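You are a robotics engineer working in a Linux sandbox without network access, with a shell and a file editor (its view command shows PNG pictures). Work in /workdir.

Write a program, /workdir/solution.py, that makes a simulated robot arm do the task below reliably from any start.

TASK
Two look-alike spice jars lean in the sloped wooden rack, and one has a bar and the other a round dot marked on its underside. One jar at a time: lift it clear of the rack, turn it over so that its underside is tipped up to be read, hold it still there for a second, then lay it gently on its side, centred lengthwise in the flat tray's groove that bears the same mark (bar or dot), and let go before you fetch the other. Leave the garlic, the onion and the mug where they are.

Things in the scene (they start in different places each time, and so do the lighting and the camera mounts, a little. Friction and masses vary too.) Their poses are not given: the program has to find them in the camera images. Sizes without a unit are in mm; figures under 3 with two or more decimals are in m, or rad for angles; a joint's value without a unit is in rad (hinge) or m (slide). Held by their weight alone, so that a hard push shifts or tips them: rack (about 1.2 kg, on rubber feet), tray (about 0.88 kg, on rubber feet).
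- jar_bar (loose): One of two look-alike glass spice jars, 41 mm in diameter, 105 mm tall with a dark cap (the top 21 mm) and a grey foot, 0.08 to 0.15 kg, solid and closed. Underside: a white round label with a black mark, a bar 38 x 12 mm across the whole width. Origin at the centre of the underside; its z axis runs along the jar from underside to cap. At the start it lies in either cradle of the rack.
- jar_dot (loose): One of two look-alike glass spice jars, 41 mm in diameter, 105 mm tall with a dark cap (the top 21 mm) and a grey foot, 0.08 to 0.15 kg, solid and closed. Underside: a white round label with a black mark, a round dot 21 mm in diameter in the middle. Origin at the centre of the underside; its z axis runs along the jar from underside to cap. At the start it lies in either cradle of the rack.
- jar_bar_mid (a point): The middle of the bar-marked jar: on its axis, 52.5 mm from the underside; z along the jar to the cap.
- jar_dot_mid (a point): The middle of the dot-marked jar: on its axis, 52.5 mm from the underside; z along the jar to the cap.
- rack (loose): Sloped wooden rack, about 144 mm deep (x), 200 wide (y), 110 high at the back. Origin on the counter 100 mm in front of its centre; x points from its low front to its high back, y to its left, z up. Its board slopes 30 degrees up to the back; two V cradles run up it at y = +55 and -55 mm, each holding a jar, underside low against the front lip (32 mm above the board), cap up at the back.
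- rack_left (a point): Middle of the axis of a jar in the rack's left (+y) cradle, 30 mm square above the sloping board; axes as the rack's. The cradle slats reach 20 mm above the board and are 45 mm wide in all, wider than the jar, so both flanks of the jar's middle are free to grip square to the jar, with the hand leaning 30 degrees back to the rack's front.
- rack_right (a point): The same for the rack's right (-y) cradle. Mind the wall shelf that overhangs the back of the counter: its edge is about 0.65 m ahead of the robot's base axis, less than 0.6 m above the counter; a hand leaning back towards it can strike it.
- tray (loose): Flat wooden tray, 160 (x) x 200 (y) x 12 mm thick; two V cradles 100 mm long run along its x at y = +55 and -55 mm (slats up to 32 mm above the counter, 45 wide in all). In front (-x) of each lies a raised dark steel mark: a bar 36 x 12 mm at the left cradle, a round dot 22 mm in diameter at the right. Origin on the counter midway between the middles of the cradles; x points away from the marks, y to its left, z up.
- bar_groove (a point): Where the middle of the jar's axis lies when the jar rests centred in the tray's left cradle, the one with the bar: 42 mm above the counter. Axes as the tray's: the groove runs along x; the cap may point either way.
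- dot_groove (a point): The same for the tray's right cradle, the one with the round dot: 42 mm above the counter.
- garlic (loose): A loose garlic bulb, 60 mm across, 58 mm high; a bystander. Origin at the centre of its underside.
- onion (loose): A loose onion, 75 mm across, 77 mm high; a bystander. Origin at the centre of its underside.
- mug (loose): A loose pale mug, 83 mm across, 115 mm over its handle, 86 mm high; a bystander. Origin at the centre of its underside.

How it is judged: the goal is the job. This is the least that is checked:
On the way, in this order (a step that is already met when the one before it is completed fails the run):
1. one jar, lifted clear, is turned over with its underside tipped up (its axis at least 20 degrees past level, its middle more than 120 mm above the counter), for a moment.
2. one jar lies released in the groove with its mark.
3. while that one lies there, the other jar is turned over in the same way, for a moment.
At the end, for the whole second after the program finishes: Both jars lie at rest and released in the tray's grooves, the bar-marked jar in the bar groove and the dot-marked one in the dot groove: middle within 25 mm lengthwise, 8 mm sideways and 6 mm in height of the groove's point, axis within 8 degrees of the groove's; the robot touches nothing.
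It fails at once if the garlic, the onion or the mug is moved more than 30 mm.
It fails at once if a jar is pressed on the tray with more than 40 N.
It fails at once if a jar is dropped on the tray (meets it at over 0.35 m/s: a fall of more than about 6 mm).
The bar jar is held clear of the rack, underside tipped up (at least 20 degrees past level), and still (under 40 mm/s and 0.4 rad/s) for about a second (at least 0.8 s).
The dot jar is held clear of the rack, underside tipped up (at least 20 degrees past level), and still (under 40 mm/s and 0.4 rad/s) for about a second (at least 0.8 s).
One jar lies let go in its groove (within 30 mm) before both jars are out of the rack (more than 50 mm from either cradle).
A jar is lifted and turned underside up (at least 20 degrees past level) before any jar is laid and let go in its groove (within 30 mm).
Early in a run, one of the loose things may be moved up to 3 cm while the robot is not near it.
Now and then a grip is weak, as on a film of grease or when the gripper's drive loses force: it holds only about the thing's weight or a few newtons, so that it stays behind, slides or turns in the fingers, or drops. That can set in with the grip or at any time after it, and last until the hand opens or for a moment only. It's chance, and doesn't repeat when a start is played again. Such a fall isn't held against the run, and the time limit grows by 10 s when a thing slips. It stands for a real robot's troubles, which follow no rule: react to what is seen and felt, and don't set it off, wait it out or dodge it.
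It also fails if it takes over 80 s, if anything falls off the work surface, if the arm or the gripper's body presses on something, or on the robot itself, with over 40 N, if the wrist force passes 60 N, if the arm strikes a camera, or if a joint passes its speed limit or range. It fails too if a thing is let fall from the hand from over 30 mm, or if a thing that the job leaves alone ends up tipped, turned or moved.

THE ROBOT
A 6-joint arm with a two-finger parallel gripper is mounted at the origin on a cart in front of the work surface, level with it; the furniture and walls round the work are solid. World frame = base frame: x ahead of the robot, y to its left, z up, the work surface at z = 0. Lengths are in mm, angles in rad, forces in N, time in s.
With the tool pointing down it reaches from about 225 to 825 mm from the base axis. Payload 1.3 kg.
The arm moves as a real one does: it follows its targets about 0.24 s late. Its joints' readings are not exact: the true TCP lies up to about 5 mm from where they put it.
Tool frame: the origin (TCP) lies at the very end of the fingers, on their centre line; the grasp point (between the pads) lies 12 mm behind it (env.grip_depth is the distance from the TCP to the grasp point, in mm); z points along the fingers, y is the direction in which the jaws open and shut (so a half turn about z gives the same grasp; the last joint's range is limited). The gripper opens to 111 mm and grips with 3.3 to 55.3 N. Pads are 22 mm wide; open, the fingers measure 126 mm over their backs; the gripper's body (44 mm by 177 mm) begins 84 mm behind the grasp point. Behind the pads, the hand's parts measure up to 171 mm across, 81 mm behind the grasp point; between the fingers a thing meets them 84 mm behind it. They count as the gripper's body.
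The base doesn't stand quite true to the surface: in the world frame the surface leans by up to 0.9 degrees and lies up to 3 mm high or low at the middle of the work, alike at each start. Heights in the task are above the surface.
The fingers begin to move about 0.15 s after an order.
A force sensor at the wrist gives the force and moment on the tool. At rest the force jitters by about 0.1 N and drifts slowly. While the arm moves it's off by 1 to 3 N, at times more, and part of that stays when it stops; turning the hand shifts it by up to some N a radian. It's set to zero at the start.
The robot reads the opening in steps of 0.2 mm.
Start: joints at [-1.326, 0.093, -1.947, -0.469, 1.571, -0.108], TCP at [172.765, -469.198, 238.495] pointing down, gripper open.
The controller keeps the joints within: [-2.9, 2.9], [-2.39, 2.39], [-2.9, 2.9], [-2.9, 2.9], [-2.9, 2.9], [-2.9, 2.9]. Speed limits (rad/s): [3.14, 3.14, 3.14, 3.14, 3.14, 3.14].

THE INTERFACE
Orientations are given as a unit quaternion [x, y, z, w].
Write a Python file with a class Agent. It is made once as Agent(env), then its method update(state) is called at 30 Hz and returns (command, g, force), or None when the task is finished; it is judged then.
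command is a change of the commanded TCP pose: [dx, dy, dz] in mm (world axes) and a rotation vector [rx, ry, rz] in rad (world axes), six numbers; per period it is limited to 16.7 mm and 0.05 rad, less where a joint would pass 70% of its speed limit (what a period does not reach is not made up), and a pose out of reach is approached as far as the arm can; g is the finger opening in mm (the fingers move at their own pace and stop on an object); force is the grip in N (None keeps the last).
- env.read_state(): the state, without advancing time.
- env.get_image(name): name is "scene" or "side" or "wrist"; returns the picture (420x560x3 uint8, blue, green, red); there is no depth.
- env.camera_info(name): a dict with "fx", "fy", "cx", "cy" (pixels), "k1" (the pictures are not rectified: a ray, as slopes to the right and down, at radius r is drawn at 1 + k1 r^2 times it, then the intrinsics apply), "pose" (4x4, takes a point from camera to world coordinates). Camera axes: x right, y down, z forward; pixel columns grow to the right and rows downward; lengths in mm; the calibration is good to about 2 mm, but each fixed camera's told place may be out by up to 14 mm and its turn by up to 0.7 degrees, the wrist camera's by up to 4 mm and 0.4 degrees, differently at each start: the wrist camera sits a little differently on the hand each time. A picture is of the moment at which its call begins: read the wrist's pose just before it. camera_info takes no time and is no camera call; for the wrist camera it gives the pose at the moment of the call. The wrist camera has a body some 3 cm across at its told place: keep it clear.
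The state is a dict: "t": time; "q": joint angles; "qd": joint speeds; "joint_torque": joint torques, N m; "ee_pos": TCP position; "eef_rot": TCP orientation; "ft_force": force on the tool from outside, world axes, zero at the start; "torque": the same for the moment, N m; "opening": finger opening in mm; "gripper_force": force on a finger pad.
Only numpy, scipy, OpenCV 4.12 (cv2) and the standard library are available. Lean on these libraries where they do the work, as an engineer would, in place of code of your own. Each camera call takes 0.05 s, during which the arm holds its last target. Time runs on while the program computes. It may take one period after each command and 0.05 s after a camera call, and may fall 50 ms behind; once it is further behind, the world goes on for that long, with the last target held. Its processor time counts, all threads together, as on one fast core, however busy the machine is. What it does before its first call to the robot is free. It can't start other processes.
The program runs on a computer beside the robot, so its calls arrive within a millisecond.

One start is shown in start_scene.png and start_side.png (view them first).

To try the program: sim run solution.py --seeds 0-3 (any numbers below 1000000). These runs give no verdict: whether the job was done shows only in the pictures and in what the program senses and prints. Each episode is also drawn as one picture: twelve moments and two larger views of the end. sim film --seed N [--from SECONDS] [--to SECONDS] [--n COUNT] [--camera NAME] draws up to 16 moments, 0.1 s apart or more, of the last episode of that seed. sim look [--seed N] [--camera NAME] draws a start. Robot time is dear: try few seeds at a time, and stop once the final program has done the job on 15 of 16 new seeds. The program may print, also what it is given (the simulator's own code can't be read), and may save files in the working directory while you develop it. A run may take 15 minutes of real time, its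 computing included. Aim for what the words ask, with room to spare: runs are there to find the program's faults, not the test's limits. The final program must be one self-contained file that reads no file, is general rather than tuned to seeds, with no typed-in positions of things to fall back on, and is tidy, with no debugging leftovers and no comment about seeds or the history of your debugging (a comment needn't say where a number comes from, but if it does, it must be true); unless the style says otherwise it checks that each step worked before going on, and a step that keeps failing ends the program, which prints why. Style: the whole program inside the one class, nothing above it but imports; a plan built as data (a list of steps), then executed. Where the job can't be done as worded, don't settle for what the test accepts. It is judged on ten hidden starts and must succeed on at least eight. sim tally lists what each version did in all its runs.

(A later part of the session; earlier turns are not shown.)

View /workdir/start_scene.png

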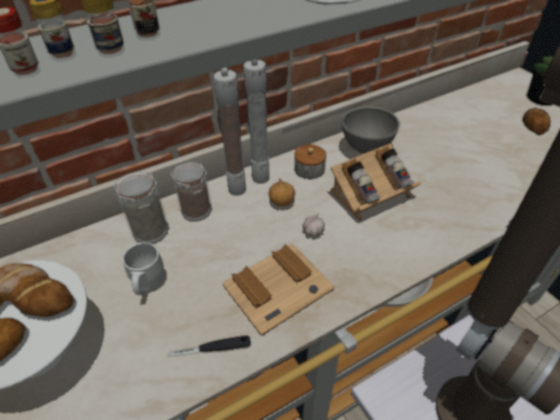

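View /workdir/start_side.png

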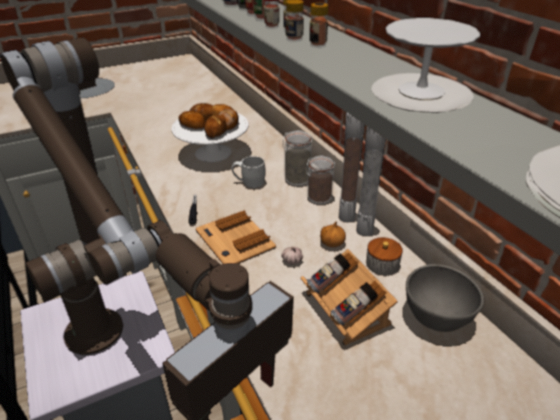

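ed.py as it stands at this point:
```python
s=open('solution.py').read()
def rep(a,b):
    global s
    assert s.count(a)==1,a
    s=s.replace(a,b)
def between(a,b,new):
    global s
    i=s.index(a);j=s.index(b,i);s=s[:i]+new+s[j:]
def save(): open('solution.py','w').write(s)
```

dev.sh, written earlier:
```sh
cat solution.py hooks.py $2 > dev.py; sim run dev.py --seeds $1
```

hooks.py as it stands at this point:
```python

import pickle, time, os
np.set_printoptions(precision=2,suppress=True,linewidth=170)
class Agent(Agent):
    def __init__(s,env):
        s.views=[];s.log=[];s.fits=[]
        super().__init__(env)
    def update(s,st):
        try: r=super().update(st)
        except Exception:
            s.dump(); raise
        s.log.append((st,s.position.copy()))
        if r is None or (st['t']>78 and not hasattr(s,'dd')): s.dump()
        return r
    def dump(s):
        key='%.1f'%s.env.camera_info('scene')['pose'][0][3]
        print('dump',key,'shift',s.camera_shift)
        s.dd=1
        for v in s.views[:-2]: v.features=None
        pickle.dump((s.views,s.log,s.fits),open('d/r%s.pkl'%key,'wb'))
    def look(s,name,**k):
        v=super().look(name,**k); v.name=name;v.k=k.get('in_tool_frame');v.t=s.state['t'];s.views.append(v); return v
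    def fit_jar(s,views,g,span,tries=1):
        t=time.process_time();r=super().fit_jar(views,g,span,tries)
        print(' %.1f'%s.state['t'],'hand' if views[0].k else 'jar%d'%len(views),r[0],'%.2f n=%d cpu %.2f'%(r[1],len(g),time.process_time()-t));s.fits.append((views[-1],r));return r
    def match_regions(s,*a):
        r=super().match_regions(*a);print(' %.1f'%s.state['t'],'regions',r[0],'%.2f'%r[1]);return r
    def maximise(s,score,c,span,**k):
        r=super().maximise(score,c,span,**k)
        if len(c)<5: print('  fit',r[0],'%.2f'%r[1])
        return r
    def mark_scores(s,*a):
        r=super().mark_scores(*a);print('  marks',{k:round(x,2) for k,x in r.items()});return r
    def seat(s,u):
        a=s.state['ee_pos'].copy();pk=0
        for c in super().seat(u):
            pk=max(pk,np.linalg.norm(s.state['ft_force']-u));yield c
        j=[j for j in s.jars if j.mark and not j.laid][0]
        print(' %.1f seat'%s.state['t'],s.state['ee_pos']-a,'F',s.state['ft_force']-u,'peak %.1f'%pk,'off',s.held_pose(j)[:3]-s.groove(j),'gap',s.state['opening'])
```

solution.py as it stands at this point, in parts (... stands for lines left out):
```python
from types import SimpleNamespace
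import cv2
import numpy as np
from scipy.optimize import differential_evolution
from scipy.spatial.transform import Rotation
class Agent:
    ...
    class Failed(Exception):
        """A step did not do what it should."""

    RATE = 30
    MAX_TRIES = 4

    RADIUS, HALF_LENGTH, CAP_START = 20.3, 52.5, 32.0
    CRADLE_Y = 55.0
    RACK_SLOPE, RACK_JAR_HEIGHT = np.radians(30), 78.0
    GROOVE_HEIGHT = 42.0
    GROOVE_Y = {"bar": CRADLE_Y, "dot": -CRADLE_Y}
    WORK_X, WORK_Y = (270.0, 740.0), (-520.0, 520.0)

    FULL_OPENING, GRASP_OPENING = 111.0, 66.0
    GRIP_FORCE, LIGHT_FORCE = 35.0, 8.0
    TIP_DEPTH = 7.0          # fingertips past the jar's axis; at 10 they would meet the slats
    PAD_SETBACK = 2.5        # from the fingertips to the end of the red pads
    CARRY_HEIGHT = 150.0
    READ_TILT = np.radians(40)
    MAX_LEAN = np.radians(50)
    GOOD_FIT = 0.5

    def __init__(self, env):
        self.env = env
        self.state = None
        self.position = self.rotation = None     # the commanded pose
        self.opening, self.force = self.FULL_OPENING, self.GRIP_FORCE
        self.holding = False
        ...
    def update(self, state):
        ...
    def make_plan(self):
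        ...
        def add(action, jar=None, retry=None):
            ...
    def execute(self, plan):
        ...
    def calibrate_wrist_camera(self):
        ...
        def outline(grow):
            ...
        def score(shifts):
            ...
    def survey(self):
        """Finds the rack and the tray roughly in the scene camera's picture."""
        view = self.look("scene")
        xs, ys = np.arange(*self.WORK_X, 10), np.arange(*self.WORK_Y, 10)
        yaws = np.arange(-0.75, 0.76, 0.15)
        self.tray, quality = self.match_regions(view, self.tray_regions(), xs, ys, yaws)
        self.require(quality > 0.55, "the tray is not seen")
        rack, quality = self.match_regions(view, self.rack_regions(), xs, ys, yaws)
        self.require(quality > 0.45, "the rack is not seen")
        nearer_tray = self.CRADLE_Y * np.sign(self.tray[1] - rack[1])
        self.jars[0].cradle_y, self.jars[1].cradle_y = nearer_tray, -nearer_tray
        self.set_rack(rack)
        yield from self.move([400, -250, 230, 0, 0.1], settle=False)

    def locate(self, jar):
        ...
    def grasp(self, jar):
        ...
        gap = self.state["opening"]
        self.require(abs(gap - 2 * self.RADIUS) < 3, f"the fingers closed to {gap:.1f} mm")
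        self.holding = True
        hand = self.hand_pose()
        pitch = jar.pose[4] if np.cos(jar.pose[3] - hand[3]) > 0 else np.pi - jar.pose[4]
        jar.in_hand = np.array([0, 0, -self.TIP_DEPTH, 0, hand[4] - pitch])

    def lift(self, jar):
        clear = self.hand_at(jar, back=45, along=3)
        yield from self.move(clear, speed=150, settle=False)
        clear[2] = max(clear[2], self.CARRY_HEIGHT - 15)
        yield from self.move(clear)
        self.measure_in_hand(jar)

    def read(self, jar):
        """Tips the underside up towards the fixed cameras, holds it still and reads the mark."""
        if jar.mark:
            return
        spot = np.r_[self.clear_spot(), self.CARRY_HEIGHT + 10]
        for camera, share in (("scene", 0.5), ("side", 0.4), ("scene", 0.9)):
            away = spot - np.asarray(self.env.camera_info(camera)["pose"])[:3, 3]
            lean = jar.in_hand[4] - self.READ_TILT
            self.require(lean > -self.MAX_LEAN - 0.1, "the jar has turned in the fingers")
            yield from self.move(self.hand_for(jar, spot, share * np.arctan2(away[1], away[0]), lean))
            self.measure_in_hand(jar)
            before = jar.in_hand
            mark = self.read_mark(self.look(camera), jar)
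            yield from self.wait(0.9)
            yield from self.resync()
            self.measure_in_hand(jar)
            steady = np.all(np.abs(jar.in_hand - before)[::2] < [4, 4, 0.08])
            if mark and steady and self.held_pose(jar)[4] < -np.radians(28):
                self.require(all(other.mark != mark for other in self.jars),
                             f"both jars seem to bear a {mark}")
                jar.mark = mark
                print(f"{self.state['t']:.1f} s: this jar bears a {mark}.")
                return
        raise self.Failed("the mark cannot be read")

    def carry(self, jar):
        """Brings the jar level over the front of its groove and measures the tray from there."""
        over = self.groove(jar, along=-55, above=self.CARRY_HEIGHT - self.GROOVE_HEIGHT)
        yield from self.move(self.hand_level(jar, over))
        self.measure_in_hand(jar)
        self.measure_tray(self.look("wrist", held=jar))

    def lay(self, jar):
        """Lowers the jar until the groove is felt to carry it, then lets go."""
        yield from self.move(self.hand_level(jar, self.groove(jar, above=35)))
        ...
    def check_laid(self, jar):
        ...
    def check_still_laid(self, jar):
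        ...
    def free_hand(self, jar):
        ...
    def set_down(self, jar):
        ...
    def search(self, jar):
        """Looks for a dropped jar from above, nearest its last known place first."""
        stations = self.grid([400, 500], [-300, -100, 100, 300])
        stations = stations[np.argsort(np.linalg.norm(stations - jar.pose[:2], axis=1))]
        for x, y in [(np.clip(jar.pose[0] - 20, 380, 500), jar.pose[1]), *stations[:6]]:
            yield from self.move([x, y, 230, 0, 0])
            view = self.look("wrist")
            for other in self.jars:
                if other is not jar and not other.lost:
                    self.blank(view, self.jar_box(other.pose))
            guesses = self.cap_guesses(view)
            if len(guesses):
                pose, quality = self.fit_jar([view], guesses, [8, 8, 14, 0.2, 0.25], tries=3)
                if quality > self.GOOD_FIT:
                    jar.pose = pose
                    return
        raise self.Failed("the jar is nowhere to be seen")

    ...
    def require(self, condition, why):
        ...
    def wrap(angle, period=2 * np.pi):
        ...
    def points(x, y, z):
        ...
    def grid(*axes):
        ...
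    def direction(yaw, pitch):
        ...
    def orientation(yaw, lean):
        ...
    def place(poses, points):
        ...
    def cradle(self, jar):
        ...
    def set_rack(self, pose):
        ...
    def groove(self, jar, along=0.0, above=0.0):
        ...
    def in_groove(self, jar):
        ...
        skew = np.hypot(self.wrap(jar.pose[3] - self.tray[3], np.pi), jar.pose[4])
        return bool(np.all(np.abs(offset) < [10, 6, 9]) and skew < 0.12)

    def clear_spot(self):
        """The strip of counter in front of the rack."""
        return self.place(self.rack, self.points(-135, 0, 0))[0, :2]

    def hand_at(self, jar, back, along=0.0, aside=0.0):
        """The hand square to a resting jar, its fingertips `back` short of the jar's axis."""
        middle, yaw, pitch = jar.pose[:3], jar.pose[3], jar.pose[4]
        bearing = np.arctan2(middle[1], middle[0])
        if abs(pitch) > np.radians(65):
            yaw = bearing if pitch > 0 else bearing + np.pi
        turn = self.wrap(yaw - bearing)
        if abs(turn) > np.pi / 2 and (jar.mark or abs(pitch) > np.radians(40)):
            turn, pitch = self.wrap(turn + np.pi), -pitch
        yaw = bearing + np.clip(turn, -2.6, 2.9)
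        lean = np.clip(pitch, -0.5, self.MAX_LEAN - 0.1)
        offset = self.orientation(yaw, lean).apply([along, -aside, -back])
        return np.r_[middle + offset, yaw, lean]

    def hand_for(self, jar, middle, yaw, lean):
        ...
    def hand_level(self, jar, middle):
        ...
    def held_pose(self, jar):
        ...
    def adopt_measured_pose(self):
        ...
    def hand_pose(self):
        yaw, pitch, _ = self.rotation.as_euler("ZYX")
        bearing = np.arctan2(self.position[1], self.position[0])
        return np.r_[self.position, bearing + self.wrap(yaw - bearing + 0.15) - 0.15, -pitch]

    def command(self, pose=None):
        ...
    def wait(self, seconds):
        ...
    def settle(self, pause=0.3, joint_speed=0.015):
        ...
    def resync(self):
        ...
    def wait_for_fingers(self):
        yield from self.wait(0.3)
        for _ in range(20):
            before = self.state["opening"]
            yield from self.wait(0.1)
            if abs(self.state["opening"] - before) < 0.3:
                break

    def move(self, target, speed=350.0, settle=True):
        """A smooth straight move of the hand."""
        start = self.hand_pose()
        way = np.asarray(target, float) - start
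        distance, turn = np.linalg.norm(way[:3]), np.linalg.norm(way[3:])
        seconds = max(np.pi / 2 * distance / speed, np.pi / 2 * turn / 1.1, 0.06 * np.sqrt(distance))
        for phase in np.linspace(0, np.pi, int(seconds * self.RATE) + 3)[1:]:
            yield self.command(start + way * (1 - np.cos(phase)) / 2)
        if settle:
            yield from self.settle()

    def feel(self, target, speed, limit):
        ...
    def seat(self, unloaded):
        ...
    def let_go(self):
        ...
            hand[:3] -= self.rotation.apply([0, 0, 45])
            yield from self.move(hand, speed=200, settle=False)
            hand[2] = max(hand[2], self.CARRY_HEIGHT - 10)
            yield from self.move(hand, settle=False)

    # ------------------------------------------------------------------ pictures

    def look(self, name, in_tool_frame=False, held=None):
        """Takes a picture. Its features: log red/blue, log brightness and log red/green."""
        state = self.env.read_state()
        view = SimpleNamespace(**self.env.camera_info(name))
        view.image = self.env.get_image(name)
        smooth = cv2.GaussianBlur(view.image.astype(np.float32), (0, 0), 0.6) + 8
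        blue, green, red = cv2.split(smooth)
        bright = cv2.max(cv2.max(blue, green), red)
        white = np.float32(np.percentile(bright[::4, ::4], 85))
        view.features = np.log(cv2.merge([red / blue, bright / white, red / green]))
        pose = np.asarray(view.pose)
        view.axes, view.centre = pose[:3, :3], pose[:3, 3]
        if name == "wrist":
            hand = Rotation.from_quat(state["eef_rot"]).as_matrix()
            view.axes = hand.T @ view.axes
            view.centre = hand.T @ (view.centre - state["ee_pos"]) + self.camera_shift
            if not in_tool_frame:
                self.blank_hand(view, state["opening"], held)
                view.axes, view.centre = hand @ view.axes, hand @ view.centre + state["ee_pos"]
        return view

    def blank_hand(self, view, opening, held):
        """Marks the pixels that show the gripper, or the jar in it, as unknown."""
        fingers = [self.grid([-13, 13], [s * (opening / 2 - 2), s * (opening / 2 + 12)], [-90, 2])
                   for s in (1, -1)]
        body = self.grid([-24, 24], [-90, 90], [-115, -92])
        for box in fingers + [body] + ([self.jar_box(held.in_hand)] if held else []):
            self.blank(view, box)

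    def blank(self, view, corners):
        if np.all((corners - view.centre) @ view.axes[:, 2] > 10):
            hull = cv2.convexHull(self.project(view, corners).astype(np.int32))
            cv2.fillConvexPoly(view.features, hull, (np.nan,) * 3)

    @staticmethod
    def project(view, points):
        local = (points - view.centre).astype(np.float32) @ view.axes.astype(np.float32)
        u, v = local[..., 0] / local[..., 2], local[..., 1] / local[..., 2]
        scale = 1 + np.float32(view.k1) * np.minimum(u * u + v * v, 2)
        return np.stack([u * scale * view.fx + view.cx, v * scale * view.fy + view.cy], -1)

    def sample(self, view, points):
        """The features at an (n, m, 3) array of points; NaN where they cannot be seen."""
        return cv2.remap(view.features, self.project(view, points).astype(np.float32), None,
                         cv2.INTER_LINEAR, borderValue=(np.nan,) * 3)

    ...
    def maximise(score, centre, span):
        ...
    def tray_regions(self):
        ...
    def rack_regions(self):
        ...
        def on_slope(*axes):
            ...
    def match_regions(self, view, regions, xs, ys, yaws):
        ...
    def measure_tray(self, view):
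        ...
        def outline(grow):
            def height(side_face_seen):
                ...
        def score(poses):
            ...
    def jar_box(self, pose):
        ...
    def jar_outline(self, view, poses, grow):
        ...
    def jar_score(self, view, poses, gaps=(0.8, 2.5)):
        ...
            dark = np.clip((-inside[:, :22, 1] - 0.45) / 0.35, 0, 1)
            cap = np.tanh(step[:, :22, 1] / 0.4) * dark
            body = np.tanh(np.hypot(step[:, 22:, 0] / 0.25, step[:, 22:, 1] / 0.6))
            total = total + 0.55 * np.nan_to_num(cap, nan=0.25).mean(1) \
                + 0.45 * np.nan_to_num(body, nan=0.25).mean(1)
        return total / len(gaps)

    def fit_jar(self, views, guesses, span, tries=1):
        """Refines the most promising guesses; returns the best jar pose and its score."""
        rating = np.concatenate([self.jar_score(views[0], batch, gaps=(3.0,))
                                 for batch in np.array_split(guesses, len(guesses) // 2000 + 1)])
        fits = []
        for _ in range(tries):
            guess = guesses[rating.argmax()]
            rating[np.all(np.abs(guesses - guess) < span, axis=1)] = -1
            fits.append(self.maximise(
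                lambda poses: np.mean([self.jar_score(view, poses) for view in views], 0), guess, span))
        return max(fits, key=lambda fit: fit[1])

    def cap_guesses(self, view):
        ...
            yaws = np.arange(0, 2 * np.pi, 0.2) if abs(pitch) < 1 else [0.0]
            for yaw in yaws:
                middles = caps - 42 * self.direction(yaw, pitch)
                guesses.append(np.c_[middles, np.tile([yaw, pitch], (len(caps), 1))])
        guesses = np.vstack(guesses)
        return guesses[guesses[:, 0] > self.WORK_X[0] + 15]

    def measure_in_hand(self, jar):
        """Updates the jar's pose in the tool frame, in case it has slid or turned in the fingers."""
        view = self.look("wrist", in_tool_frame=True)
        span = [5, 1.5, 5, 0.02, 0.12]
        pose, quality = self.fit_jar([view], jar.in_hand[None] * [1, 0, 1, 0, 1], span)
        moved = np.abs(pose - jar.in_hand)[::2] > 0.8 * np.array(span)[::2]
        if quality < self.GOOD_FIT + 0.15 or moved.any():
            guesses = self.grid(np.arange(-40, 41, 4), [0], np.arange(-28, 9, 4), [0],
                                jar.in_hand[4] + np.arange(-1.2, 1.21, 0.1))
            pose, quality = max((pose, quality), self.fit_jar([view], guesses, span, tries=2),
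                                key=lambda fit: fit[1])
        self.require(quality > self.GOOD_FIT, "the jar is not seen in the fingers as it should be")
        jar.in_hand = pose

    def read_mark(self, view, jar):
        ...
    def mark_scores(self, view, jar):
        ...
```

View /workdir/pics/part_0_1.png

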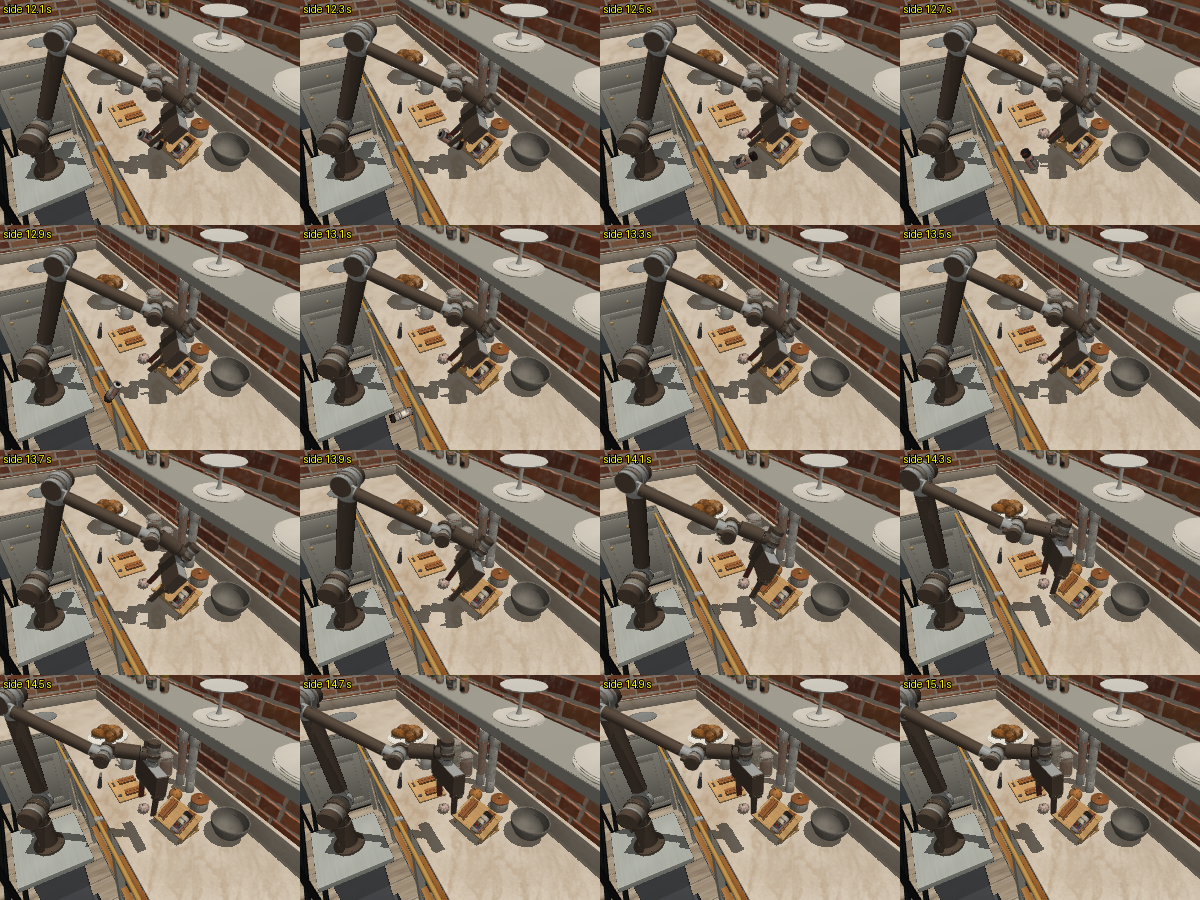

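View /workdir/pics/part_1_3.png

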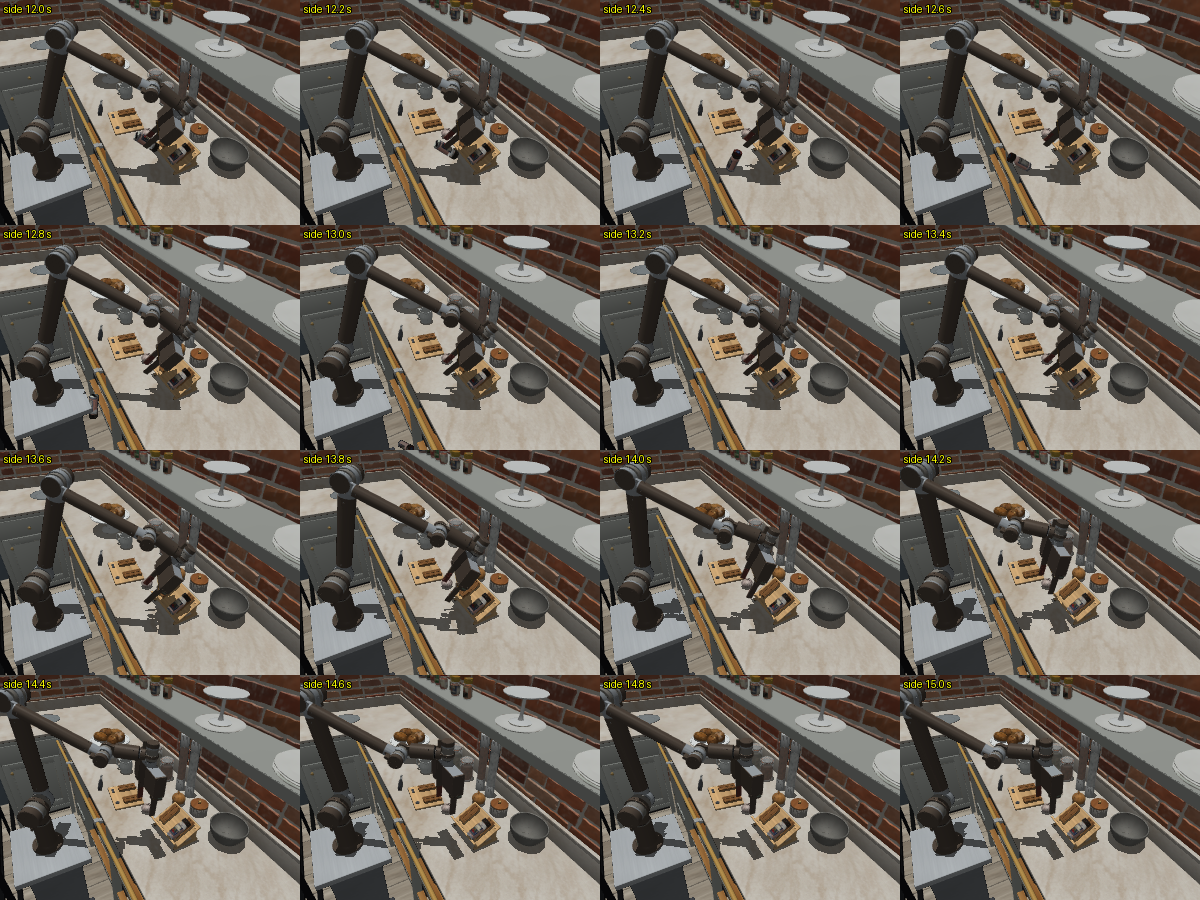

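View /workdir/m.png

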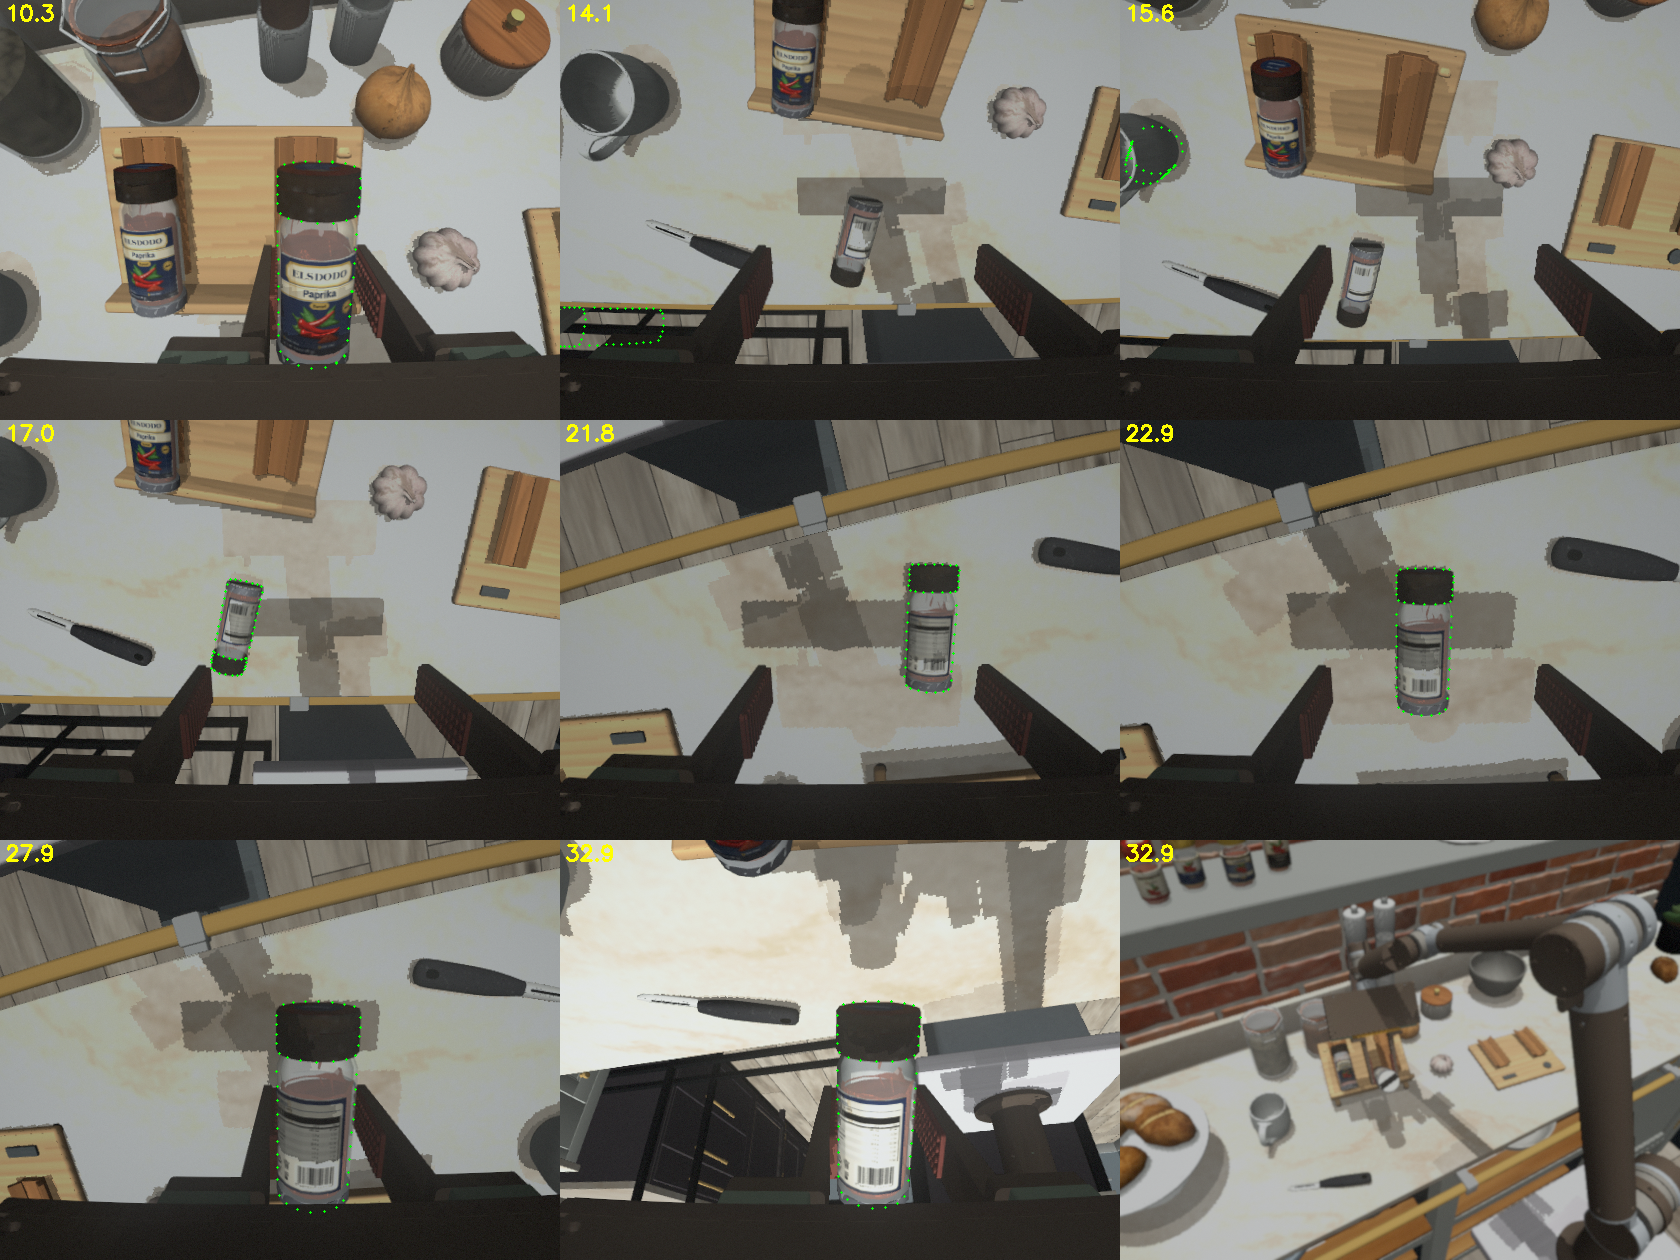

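```bash
cd /workdir; mkdir -p keep; cp d/r*.pkl keep/; cat > t3.py <<'E'
import pickle,cv2,numpy as np,glob
from solution import Agent
np.set_printoptions(precision=2,suppress=True,linewidth=170)
V,L,F=pickle.load(open('d/r-95.0.pkl','rb'))
for v,r in F:
    if v.k: print(round(v.t,1),r[0],round(r[1],2))
I=[]
for f in sorted(glob.glob('d/r*.pkl')):
    V,L,F=pickle.load(open(f,'rb'));I.append(cv2.resize(np.clip(V[0].image[220:400,130:530]*1.5,0,255).astype('u1'),None,fx=2,fy=2));print(f)
I.append(I[0]*0)
cv2.imwrite('m.png',np.vstack([np.hstack(I[i:i+2]) for i in range(0,len(I)-1,2)]))
E
python3 t3.py
```

View /workdir/m.png

```text
10.3 [-1.02  0.28 -2.01 -0.01 -0.05] 0.87
10.3 [-1.14  0.31 -1.69 -0.01 -0.05] 0.88
27.9 [-0.72 -0.27 -4.06  0.   -0.02] 0.8
32.9 [-0.93  0.24 -1.68 -0.01 -0.04] 0.83
34.0 [-0.91  0.14 -1.74 -0.01 -0.03] 0.83
36.3 [-1.7  -0.27  0.89  0.   -0.06] 0.81
37.6 [-1.65 -0.19  1.45  0.   -0.06] 0.83
51.1 [-0.57 -0.11 -5.54 -0.   -0.02] 0.85
53.6 [-0.86  0.27 -2.18 -0.   -0.03] 0.84
54.7 [-0.94  0.22 -2.42 -0.   -0.04] 0.85
71.0 [-2.35 -0.34 -7.88 -0.01 -3.18] 0.66
73.6 [-2.27 -0.31 -7.99 -0.   -3.17] 0.71
74.9 [-2.36 -0.3  -7.84  0.   -3.18] 0.74
d/r-100.6.pkl
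d/r-105.5.pkl
d/r-112.7.pkl
d/r-85.8.pkl
d/r-95.0.pkl
```

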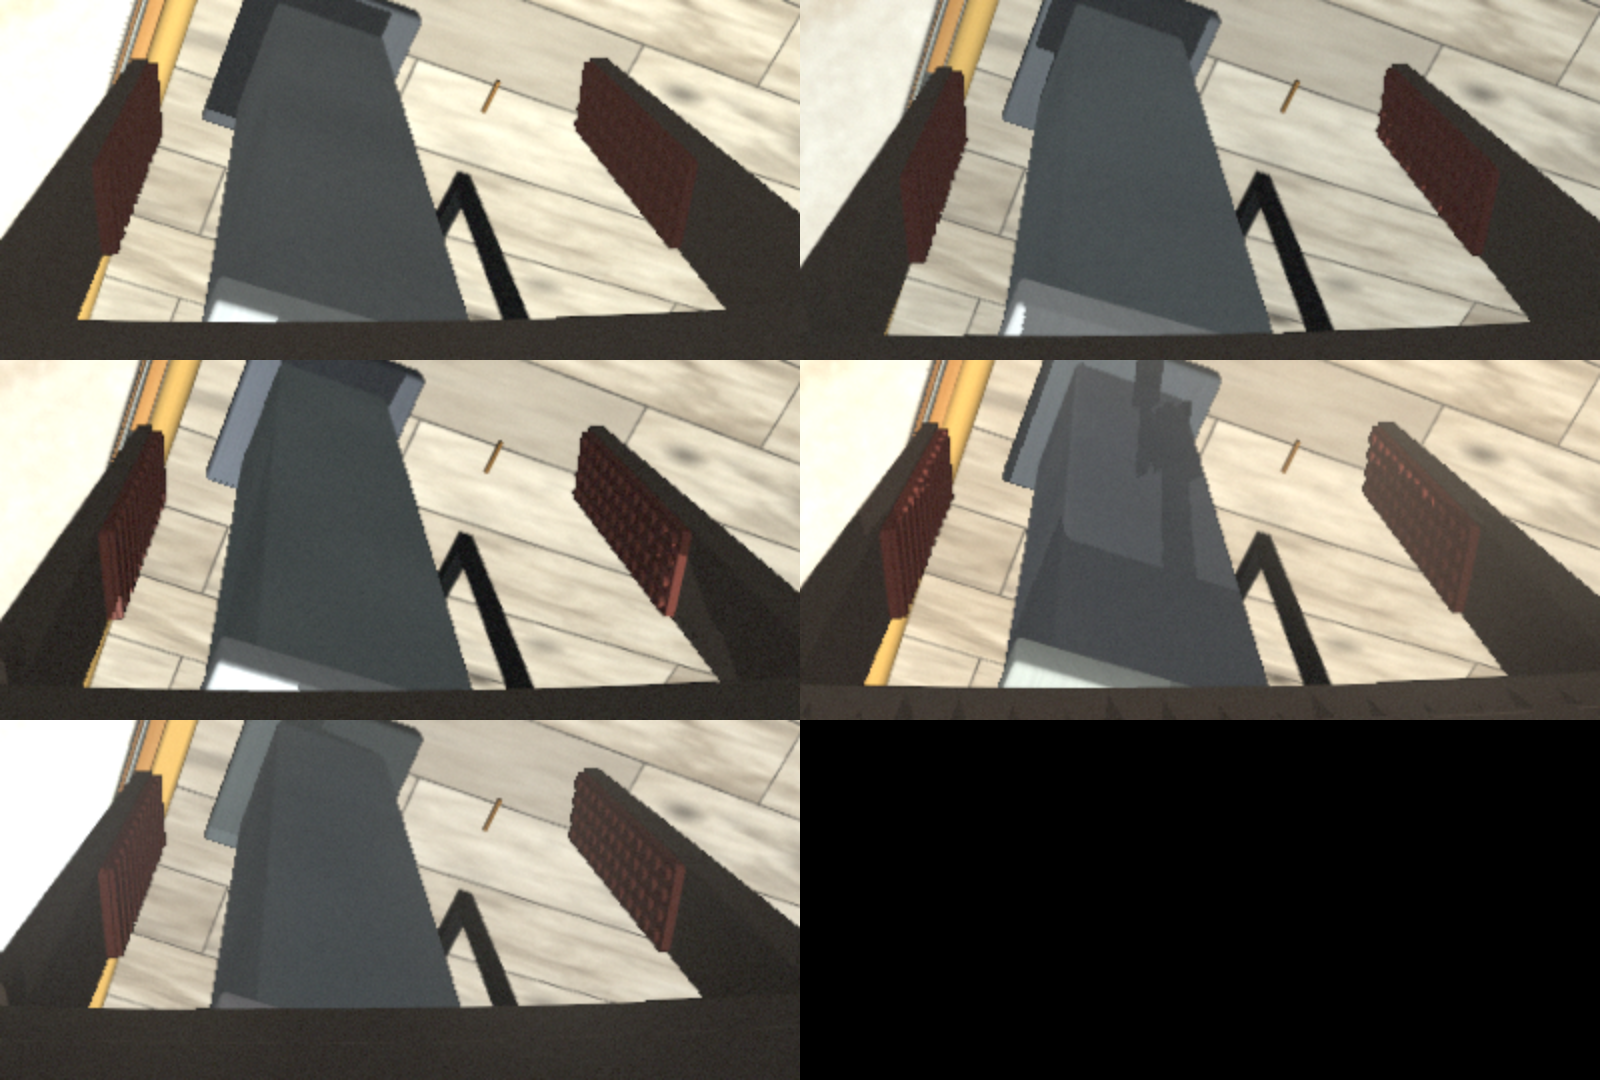

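```bash
cd /workdir; python3 - <<'E'
from ed import *
# pictures
between('''    def look(self''','''    def blank(self''','''    def look(self, name, in_tool_frame=False, held=None):
        """Takes a picture; in a wrist picture, whatever shows the gripper is marked as unknown."""
        state = self.env.read_state()
        view = SimpleNamespace(**self.env.camera_info(name))
        view.image = self.env.get_image(name)
        view.features = self.features(view.image)
        pose = np.asarray(view.pose)
        view.axes, view.centre = pose[:3, :3], pose[:3, 3]
        if name != "wrist":
            return view
        hand = Rotation.from_quat(state["eef_rot"]).as_matrix()
        view.axes = hand.T @ view.axes
        view.centre = hand.T @ (view.centre - state["ee_pos"]) + self.camera_shift
        self.blank(view, self.grid([-23, 23], [-90, 90], [-125, -103]))
        if in_tool_frame:
            return view
        finger = self.grid([-13, 13], state["opening"] / 2 + np.array([-2, 12]), [-95, 2])
        self.blank(view, finger)
        self.blank(view, finger * [1, -1, 1])
        if held:
            self.blank(view, self.jar_box(held.in_hand))
        view.axes, view.centre = hand @ view.axes, hand @ view.centre + state["ee_pos"]
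        return view

    @staticmethod
    def features(image):
        """Per pixel: log red/blue, log brightness, log red/green, and how busy the colours are.
        The colour ratios are the same in light and shade."""
        blue, green, red = cv2.split(cv2.GaussianBlur(image.astype(np.float32), (0, 0), 0.6) + 8)
        bright = cv2.max(cv2.max(blue, green), red)
        white = np.float32(np.percentile(bright[::4, ::4], 85))
        logs = np.log(cv2.merge([red / blue, bright / white, red / green]))
        ratios = cv2.GaussianBlur(logs[..., ::2], (0, 0), 1.2)
        busy = cv2.GaussianBlur(np.abs(ratios - cv2.GaussianBlur(ratios, (0, 0), 4)).sum(2), (0, 0), 4)
        return np.dstack([logs, busy])

''')
s_=None
import ed
ed.s=ed.s.replace("(np.nan,) * 3","(np.nan,) * 4")
between('''    def fit_jar(self''','''    def measure_in_hand''','''    def jar_likeness(self, view, poses):
        """A forgiving score for rough poses: a dark cap lighter all round, and a colourful body."""
        middle, axis = poses[:, None, :3], self.direction(poses[:, 3], poses[:, 4])[:, None]
        cap = self.sample(view, self.jar_outline(view, poses, -6)[:, :22])[..., 1]
        around = self.sample(view, self.jar_outline(view, poses, 6)[:, :22])[..., 1]
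        step = np.nan_to_num(np.tanh((around - np.mean(cap, 1, keepdims=True)) / 0.4))
        sides = np.stack([step[:, i].mean(1) for i in np.s_[0:8:2, 1:8:2, 8:15, 15:22]])
        body = self.sample(view, middle + np.linspace(-45, 10, 6)[:, None] * axis)
        colourful = np.nan_to_num(np.tanh(body[..., 3] / 0.04)).mean(1)
        return (sides.mean(0) + sides.min(0)) / 2 * colourful

    def fit_jar(self, views, guesses, span, tries=1, rate=None):
        """Refines the most promising guesses; returns the best jar pose and its score."""
        rate = rate or (lambda view, poses: self.jar_score(view, poses, gaps=(3.0,)))
        rating = np.concatenate([rate(views[0], batch)
                                 for batch in np.array_split(guesses, len(guesses) // 2000 + 1)])
        fits = []
        for _ in range(tries):
            guess = guesses[rating.argmax()]
            rating[np.all(np.abs(guesses - guess) < span, axis=1)] = -1
            fits.append(self.maximise(
                lambda poses: np.mean([self.jar_score(view, poses) for view in views], 0), guess, span))
        return max(fits, key=lambda fit: fit[1])

    def find_loose_jar(self, view):
        """The pose of a jar lying, leaning or standing anywhere in a wrist picture, or None."""
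        for other in self.jars:
            if not other.lost:
                self.blank(view, self.jar_box(other.pose))
        guesses = []
        for cap_height, pitch in ((15, 0), (36, 0), (35, 0.3), (20, -0.3), (95, self.RACK_SLOPE),
                                  (90, np.pi / 2), (8, -np.pi / 2)):
            caps = self.grid(np.arange(*self.WORK_X, 7), np.arange(*self.WORK_Y, 7), [cap_height])
            inside = self.sample(view, caps[:, None] + self.grid([-4, 4], [-4, 4], [0]))[..., 1].max(1)
            around = self.sample(view, caps[:, None] + self.grid([-28, 28], [-28, 28], [0]))[..., 1]
            caps = caps[(inside < -0.68) & (np.sum(around > inside[:, None] + 0.25, 1) >= 2)]
            for yaw in np.arange(0, 2 * np.pi, 0.2) if abs(pitch) < 1 else [0.0]:
                guesses.append(np.c_[caps - 42 * self.direction(yaw, pitch),
                                     np.tile([yaw, pitch], (len(caps), 1))])
        guesses = np.vstack(guesses)
        guesses = guesses[guesses[:, 0] > self.WORK_X[0]]
        if not len(guesses):
            return None
        pose, quality = self.fit_jar([view], guesses, [9, 9, 14, 0.25, 0.25], 4, self.jar_likeness)
        return pose if quality > self.GOOD_FIT and self.jar_likeness(view, pose[None])[0] > 0.25 else None

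''')
between('''            view = self.look("wrist")
            for other''','''        raise self.Failed("the jar is nowhere''','''            pose = self.find_loose_jar(self.look("wrist"))
            if pose is not None:
                jar.pose = pose
                return
''')
save()
E
sed -i 's/def fit_jar(s,views,g,span,tries=1)/def fit_jar(s,views,g,span,tries=1,rate=None)/; s/fit_jar(views,g,span,tries)/fit_jar(views,g,span,tries,rate)/' hooks.py
cat > t4.py <<'E'
import pickle,cv2,numpy as np,glob,time,sys
from solution import Agent
np.set_printoptions(precision=2,suppress=True,linewidth=170)
class B(Agent):
    def fit_jar(s,v,g,*a):
        r=super().fit_jar(v,g,*a);s.r=(r[0],round(r[1],2),s.jar_likeness(v[0],r[0][None]),len(g));return r
A=B.__new__(B);A.jars=[]
for f in sorted(glob.glob('keep/r*.pkl')):
    V,L,F=pickle.load(open(f,'rb'));n=0
    for v in V:
        if v.name=='wrist' and not v.k and v.centre[2]>385 and n<8:
            n+=1;v.features=A.features(v.image);v.features[378:]=np.nan;t=time.process_time()
            p=A.find_loose_jar(v);print(f,round(v.t,1),p is not None,A.r,round(time.process_time()-t,2))
E
python3 t4.py
```

```text
keep/r-100.6.pkl 14.9 False (array([ 533.97, -263.7 ,   22.19,    2.63,    0.12]), np.float64(0.39), array([0.13], dtype=float32), 25471) 0.6
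keep/r-100.6.pkl 16.5 True (array([ 521.68, -256.92,   49.99,    6.15,    0.25]), np.float64(0.65), array([0.62], dtype=float32), 37208) 0.68
keep/r-100.6.pkl 18.3 True (array([ 528.59, -242.46,   60.  ,    3.38,    0.7 ]), np.float64(0.57), array([0.52], dtype=float32), 31812) 0.71
keep/r-100.6.pkl 20.2 True (array([ 520.81, -247.53,   73.29,    0.02,    0.52]), np.float64(0.84), array([0.87], dtype=float32), 77983) 1.15
keep/r-100.6.pkl 22.3 True (array([ 519.17, -245.78,   73.76,    0.03,    0.51]), np.float64(0.86), array([0.81], dtype=float32), 54013) 0.78
keep/r-100.6.pkl 25.0 False (array([386.6 , 255.06,  31.06,   2.45,   0.26]), np.float64(0.38), array([0.51], dtype=float32), 44696) 0.91
keep/r-100.6.pkl 26.6 False (array([550.01, -67.09,  82.66,   0.39,   0.62]), np.float64(0.38), array([0.31], dtype=float32), 88569) 1.12
keep/r-100.6.pkl 29.9 False (array([ 533.4 , -263.12,   27.7 ,    2.65,    0.12]), np.float64(0.39), array([0.15], dtype=float32), 25548) 0.61
keep/r-85.8.pkl 15.1 False (array([275.52, -89.63,  62.85,   0.02,  -1.63]), np.float64(0.4), array([-0.2], dtype=float32), 5119) 0.52
keep/r-85.8.pkl 16.5 False (array([ 292.78, -179.71,   58.88,    0.14,   -1.59]), np.float64(0.42), array([0.26], dtype=float32), 9890) 0.63
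keep/r-85.8.pkl 18.1 False (array([ 541.66, -228.97,   87.78,    2.87,    0.27]), np.float64(0.39), array([0.26], dtype=float32), 11415) 0.76
keep/r-85.8.pkl 20.0 True (array([ 536.81, -234.25,   73.45,    0.18,    0.52]), np.float64(0.81), array([0.8], dtype=float32), 31059) 0.86
keep/r-85.8.pkl 21.6 True (array([ 538.32, -236.46,   72.03,    0.17,    0.51]), np.float64(0.71), array([0.59], dtype=float32), 41980) 0.88
keep/r-85.8.pkl 23.4 False (array([387.21, 264.44,  26.13,   2.63,   0.25]), np.float64(0.43), array([0.39], dtype=float32), 16039) 0.53
keep/r-85.8.pkl 33.9 False (array([291.29, 332.73,  85.38,   1.4 ,   0.34]), np.float64(0.52), array([0.22], dtype=float32), 8180) 0.46
keep/r-85.8.pkl 37.6 False (array([290.47, 378.55,  82.49,   1.39,   0.35]), np.float64(0.5), array([0.23], dtype=float32), 7817) 0.53
keep/r-95.0.pkl 14.1 True (array([368.45, 168.98,   8.92,   2.89,   0.05]), np.float64(0.65), array([0.72], dtype=float32), 37983) 0.71
keep/r-95.0.pkl 15.6 True (array([569.94, 228.61,  77.26,  -0.16,   0.51]), np.float64(0.89), array([0.88], dtype=float32), 56909) 0.87
keep/r-95.0.pkl 17.0 True (array([367.82, 173.45,   7.41,   2.95,  -0.01]), np.float64(0.63), array([0.55], dtype=float32), 20631) 0.75
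keep/r-95.0.pkl 58.6 True (array([ 493.42, -149.94,   36.78,   -0.12,   -0.03]), np.float64(0.9), array([0.75], dtype=float32), 13987) 0.67
```

```bash
cd /workdir; python3 - <<'E'
from ed import *
rep("return pose if quality > self.GOOD_FIT and self.jar_likeness(view, pose[None])[0] > 0.25 else None",
    "return pose if quality > self.GOOD_FIT and self.jar_likeness(view, pose[None])[0] > 0.35 else None")
rep("np.radians(30), 78.0","np.radians(30), 82.0")
rep("""    READ_TILT = np.radians(40)
""","""    READ_HEIGHT, READ_TILT = 142.0, np.radians(35)
""")
between('''    def move(self''','''    def feel''','''    def move(self, target, speed=300.0, arch=0.0, settle=True):
        """A smooth move of the hand, straight or rising by `arch` in the middle."""
        start = self.hand_pose()
        way = np.asarray(target, float) - start
        seconds = max(np.linalg.norm(way[:3]) / speed, np.linalg.norm(way[3:]) / 1.2)
        pace = np.convolve(np.ones(int(seconds * self.RATE) + 1), np.hanning(14)[1:-1])
        for share in np.cumsum(pace) / pace.sum():
            pose = start + way * share
            pose[2] += arch * np.sin(np.pi * share)
            yield self.command(pose)
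        if settle:
            yield from self.settle()
            turned = Rotation.from_quat(self.state["eef_rot"]) * self.rotation.inv()
            if np.linalg.norm(self.state["ee_pos"] - self.position) > 5 or turned.magnitude() > 0.04:
                yield from self.resync()

''')
between('''    def lift(self''','''    def carry''','''    def lift(self, jar):
        clear = self.hand_at(jar, back=45, along=3)
        yield from self.move(clear, speed=150, settle=False)
        if jar.pose[2] > self.RACK_JAR_HEIGHT - 25:
            clear[:3] -= 45 * self.direction(self.rack[3], 0.0)
        clear[2] = max(clear[2], self.CARRY_HEIGHT - 10)
        yield from self.move(clear)
        self.measure_in_hand(jar)

    def read(self, jar):
        """Tips the underside up towards a fixed camera, holds it still and reads the mark.

        A jar dropped in this attitude tumbles towards its underside, so that faces along the
        open counter, not towards the front edge."""
        if jar.mark:
            return
        spot = np.r_[self.clear_spot(), self.rack[2] + self.READ_HEIGHT]
        for camera, yaw in (("side", 1.5), ("side", 1.0), ("scene", -0.8)):
            lean = jar.in_hand[4] - self.READ_TILT
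            self.require(abs(lean) < self.MAX_LEAN, "the jar has turned in the fingers")
            yield from self.move(self.hand_for(jar, spot, yaw, lean), arch=20)
            self.measure_in_hand(jar)
            before = jar.in_hand
            mark = self.read_mark(self.look(camera), jar)
            yield from self.wait(0.9)
            yield from self.resync()
            self.measure_in_hand(jar)
            steady = np.all(np.abs(jar.in_hand - before)[::2] < [4, 4, 0.08])
            if mark and steady and self.held_pose(jar)[4] < -np.radians(26):
                self.require(all(other.mark != mark for other in self.jars),
                             f"both jars seem to bear a {mark}")
                jar.mark = mark
                print(f"{self.state['t']:.1f} s: this jar bears a {mark}.")
                return
        raise self.Failed("the mark cannot be read")

''')
rep("yield from self.move(self.hand_level(jar, over))","yield from self.move(self.hand_level(jar, over), arch=20)")
between('''        """The strip of counter''','''    def hand_at''','''        """A place on the open counter to the right of both the rack and the tray."""
        return np.array([self.rack[0] - 95, min(self.rack[1], self.tray[1]) - 195])

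''')
between('''        bearing = np.arctan2(middle[1]''','''        offset = self.orientation(yaw, lean)''','''        bearing = np.arctan2(middle[1], middle[0])
        if abs(pitch) > np.radians(65):
            yaw = bearing if pitch > 0 else bearing + np.pi
        # The camera goes on the cap's side, unless the underside need not or cannot be tipped up.
        if (jar.mark or abs(pitch) > np.radians(40)) and np.cos(yaw - self.hand_pose()[3]) < 0:
            yaw, pitch = yaw + np.pi, -pitch
        yaw = bearing + np.clip(self.wrap(yaw - bearing), *self.WRIST_TURN)
        lean = np.clip(pitch, -0.5, self.MAX_LEAN - 0.1)
''')
rep("""    GOOD_FIT = 0.5
""","""    WRIST_TURN = (-2.85, 2.65)   # the hand's yaw from its bearing, within the last joint's range
    GOOD_FIT = 0.5
""")
rep("bearing + self.wrap(yaw - bearing + 0.15) - 0.15","bearing + self.wrap(yaw - bearing + 0.1) - 0.1")
rep("yield from self.move([400, -250, 230, 0, 0.1], settle=False)","yield from self.move([380, -300, 230, 0, 0.1], settle=False)")
save()
h=open('hooks.py').read()
h=h.replace("        s.log.append(","""        if s.holding:
            j=[j for j in s.jars if j.in_hand is not None and not j.laid]
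            if j and s.state['ee_pos'][2]>110:
                j=j[0];o=[k for k in s.jars if k is not j][0];u=np.linspace(-45,45,7)[:,None];p=s.held_pose(j)
                a=p[:3]+u*s.direction(*p[3:]);b=o.pose[:3]+u*s.direction(*o.pose[3:])
                s.clr=min(getattr(s,'clr',999),np.linalg.norm(a[:,None]-b,axis=2).min()-44)
        s.log.append(""")
h=h.replace("'shift',s.camera_shift)","'shift',s.camera_shift,'clear %.0f'%getattr(s,'clr',0),'q',np.min([l[0]['q'] for l in s.log],0),np.max([l[0]['q'] for l in s.log],0))")
open('hooks.py','w').write(h)
E
sh dev.sh 3-6
```

```text
seed 3: ran (1.9 s)
  peaks (forces smoothed over 0.04 s; joint_speed as a share of its limit): {'wrist_N': 1.88, 'joint_speed': 0.02}
  printed:
      fit [-2.95 -4.91 -4.28] nan
    0.1 s: calibrate_wrist_camera failed: the finger pads are not seen
      fit [-2.95 -4.91 -4.28] nan
    0.2 s: calibrate_wrist_camera failed: the finger pads are not seen
      fit [-2.95 -4.91 -4.28] nan
    0.4 s: calibrate_wrist_camera failed: the finger pads are not seen
      fit [-2.95 -4.91 -4.28] nan
    0.6 s: calibrate_wrist_camera failed: the finger pads are not seen
    Giving up: calibrate_wrist_camera keeps failing (the finger pads are not seen).
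    dump -100.6 shift [0. 0. 0.] clear 0 q [-1.32  0.1  -1.96 -0.46  1.57 -0.11] [-1.32  0.11 -1.95 -0.46  1.57 -0.11]
seed 4: ran (1.9 s)
  peaks (forces smoothed over 0.04 s; joint_speed as a share of its limit): {'wrist_N': 1.88, 'joint_speed': 0.02}
  printed:
      fit [-2.95 -4.91 -4.28] nan
    0.1 s: calibrate_wrist_camera failed: the finger pads are not seen
      fit [-2.95 -4.91 -4.28] nan
    0.2 s: calibrate_wrist_camera failed: the finger pads are not seen
      fit [-2.95 -4.91 -4.28] nan
    0.4 s: calibrate_wrist_camera failed: the finger pads are not seen
      fit [-2.95 -4.91 -4.28] nan
    0.6 s: calibrate_wrist_camera failed: the finger pads are not seen
    Giving up: calibrate_wrist_camera keeps failing (the finger pads are not seen).
    dump -95.0 shift [0. 0. 0.] clear 0 q [-1.32  0.1  -1.96 -0.46  1.57 -0.11] [-1.32  0.11 -1.95 -0.46  1.57 -0.11]
seed 5: ran (1.9 s)
  peaks (forces smoothed over 0.04 s; joint_speed as a share of its limit): {'wrist_N': 1.88, 'joint_speed': 0.02}
  printed:
      fit [-2.95 -4.91 -4.28] nan
    0.1 s: calibrate_wrist_camera failed: the finger pads are not seen
      fit [-2.95 -4.91 -4.28] nan
    0.2 s: calibrate_wrist_camera failed: the finger pads are not seen
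      fit [-2.95 -4.91 -4.28] nan
    0.4 s: calibrate_wrist_camera failed: the finger pads are not seen
      fit [-2.95 -4.91 -4.28] nan
    0.6 s: calibrate_wrist_camera failed: the finger pads are not seen
    Giving up: calibrate_wrist_camera keeps failing (the finger pads are not seen).
    dump -94.7 shift [0. 0. 0.] clear 0 q [-1.32  0.1  -1.96 -0.46  1.57 -0.11] [-1.32  0.11 -1.95 -0.46  1.57 -0.11]
seed 6: ran (1.9 s)
  peaks (forces smoothed over 0.04 s; joint_speed as a share of its limit): {'wrist_N': 1.88, 'joint_speed': 0.02}
  printed:
      fit [-2.95 -4.91 -4.28] nan
    0.1 s: calibrate_wrist_camera failed: the finger pads are not seen
      fit [-2.95 -4.91 -4.28] nan
    0.2 s: calibrate_wrist_camera failed: the finger pads are not seen
      fit [-2.95 -4.91 -4.28] nan
    0.4 s: calibrate_wrist_camera failed: the finger pads are not seen
      fit [-2.95 -4.91 -4.28] nan
    0.6 s: calibrate_wrist_camera failed: the finger pads are not seen
    Giving up: calibrate_wrist_camera keeps failing (the finger pads are not seen).
    dump -85.9 shift [0. 0. 0.] clear 0 q [-1.32  0.1  -1.96 -0.46  1.57 -0.11] [-1.32  0.11 -1.95 -0.46  1.57 -0.11]
seed 3 drawn, picture: /workdir/pics/film_16_3.png
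seed 4 drawn, picture: /workdir/pics/film_16_4.png
seed 5 drawn, picture: /workdir/pics/film_16_5.png
seed 6 drawn, picture: /workdir/pics/film_16_6.png
4 run
```

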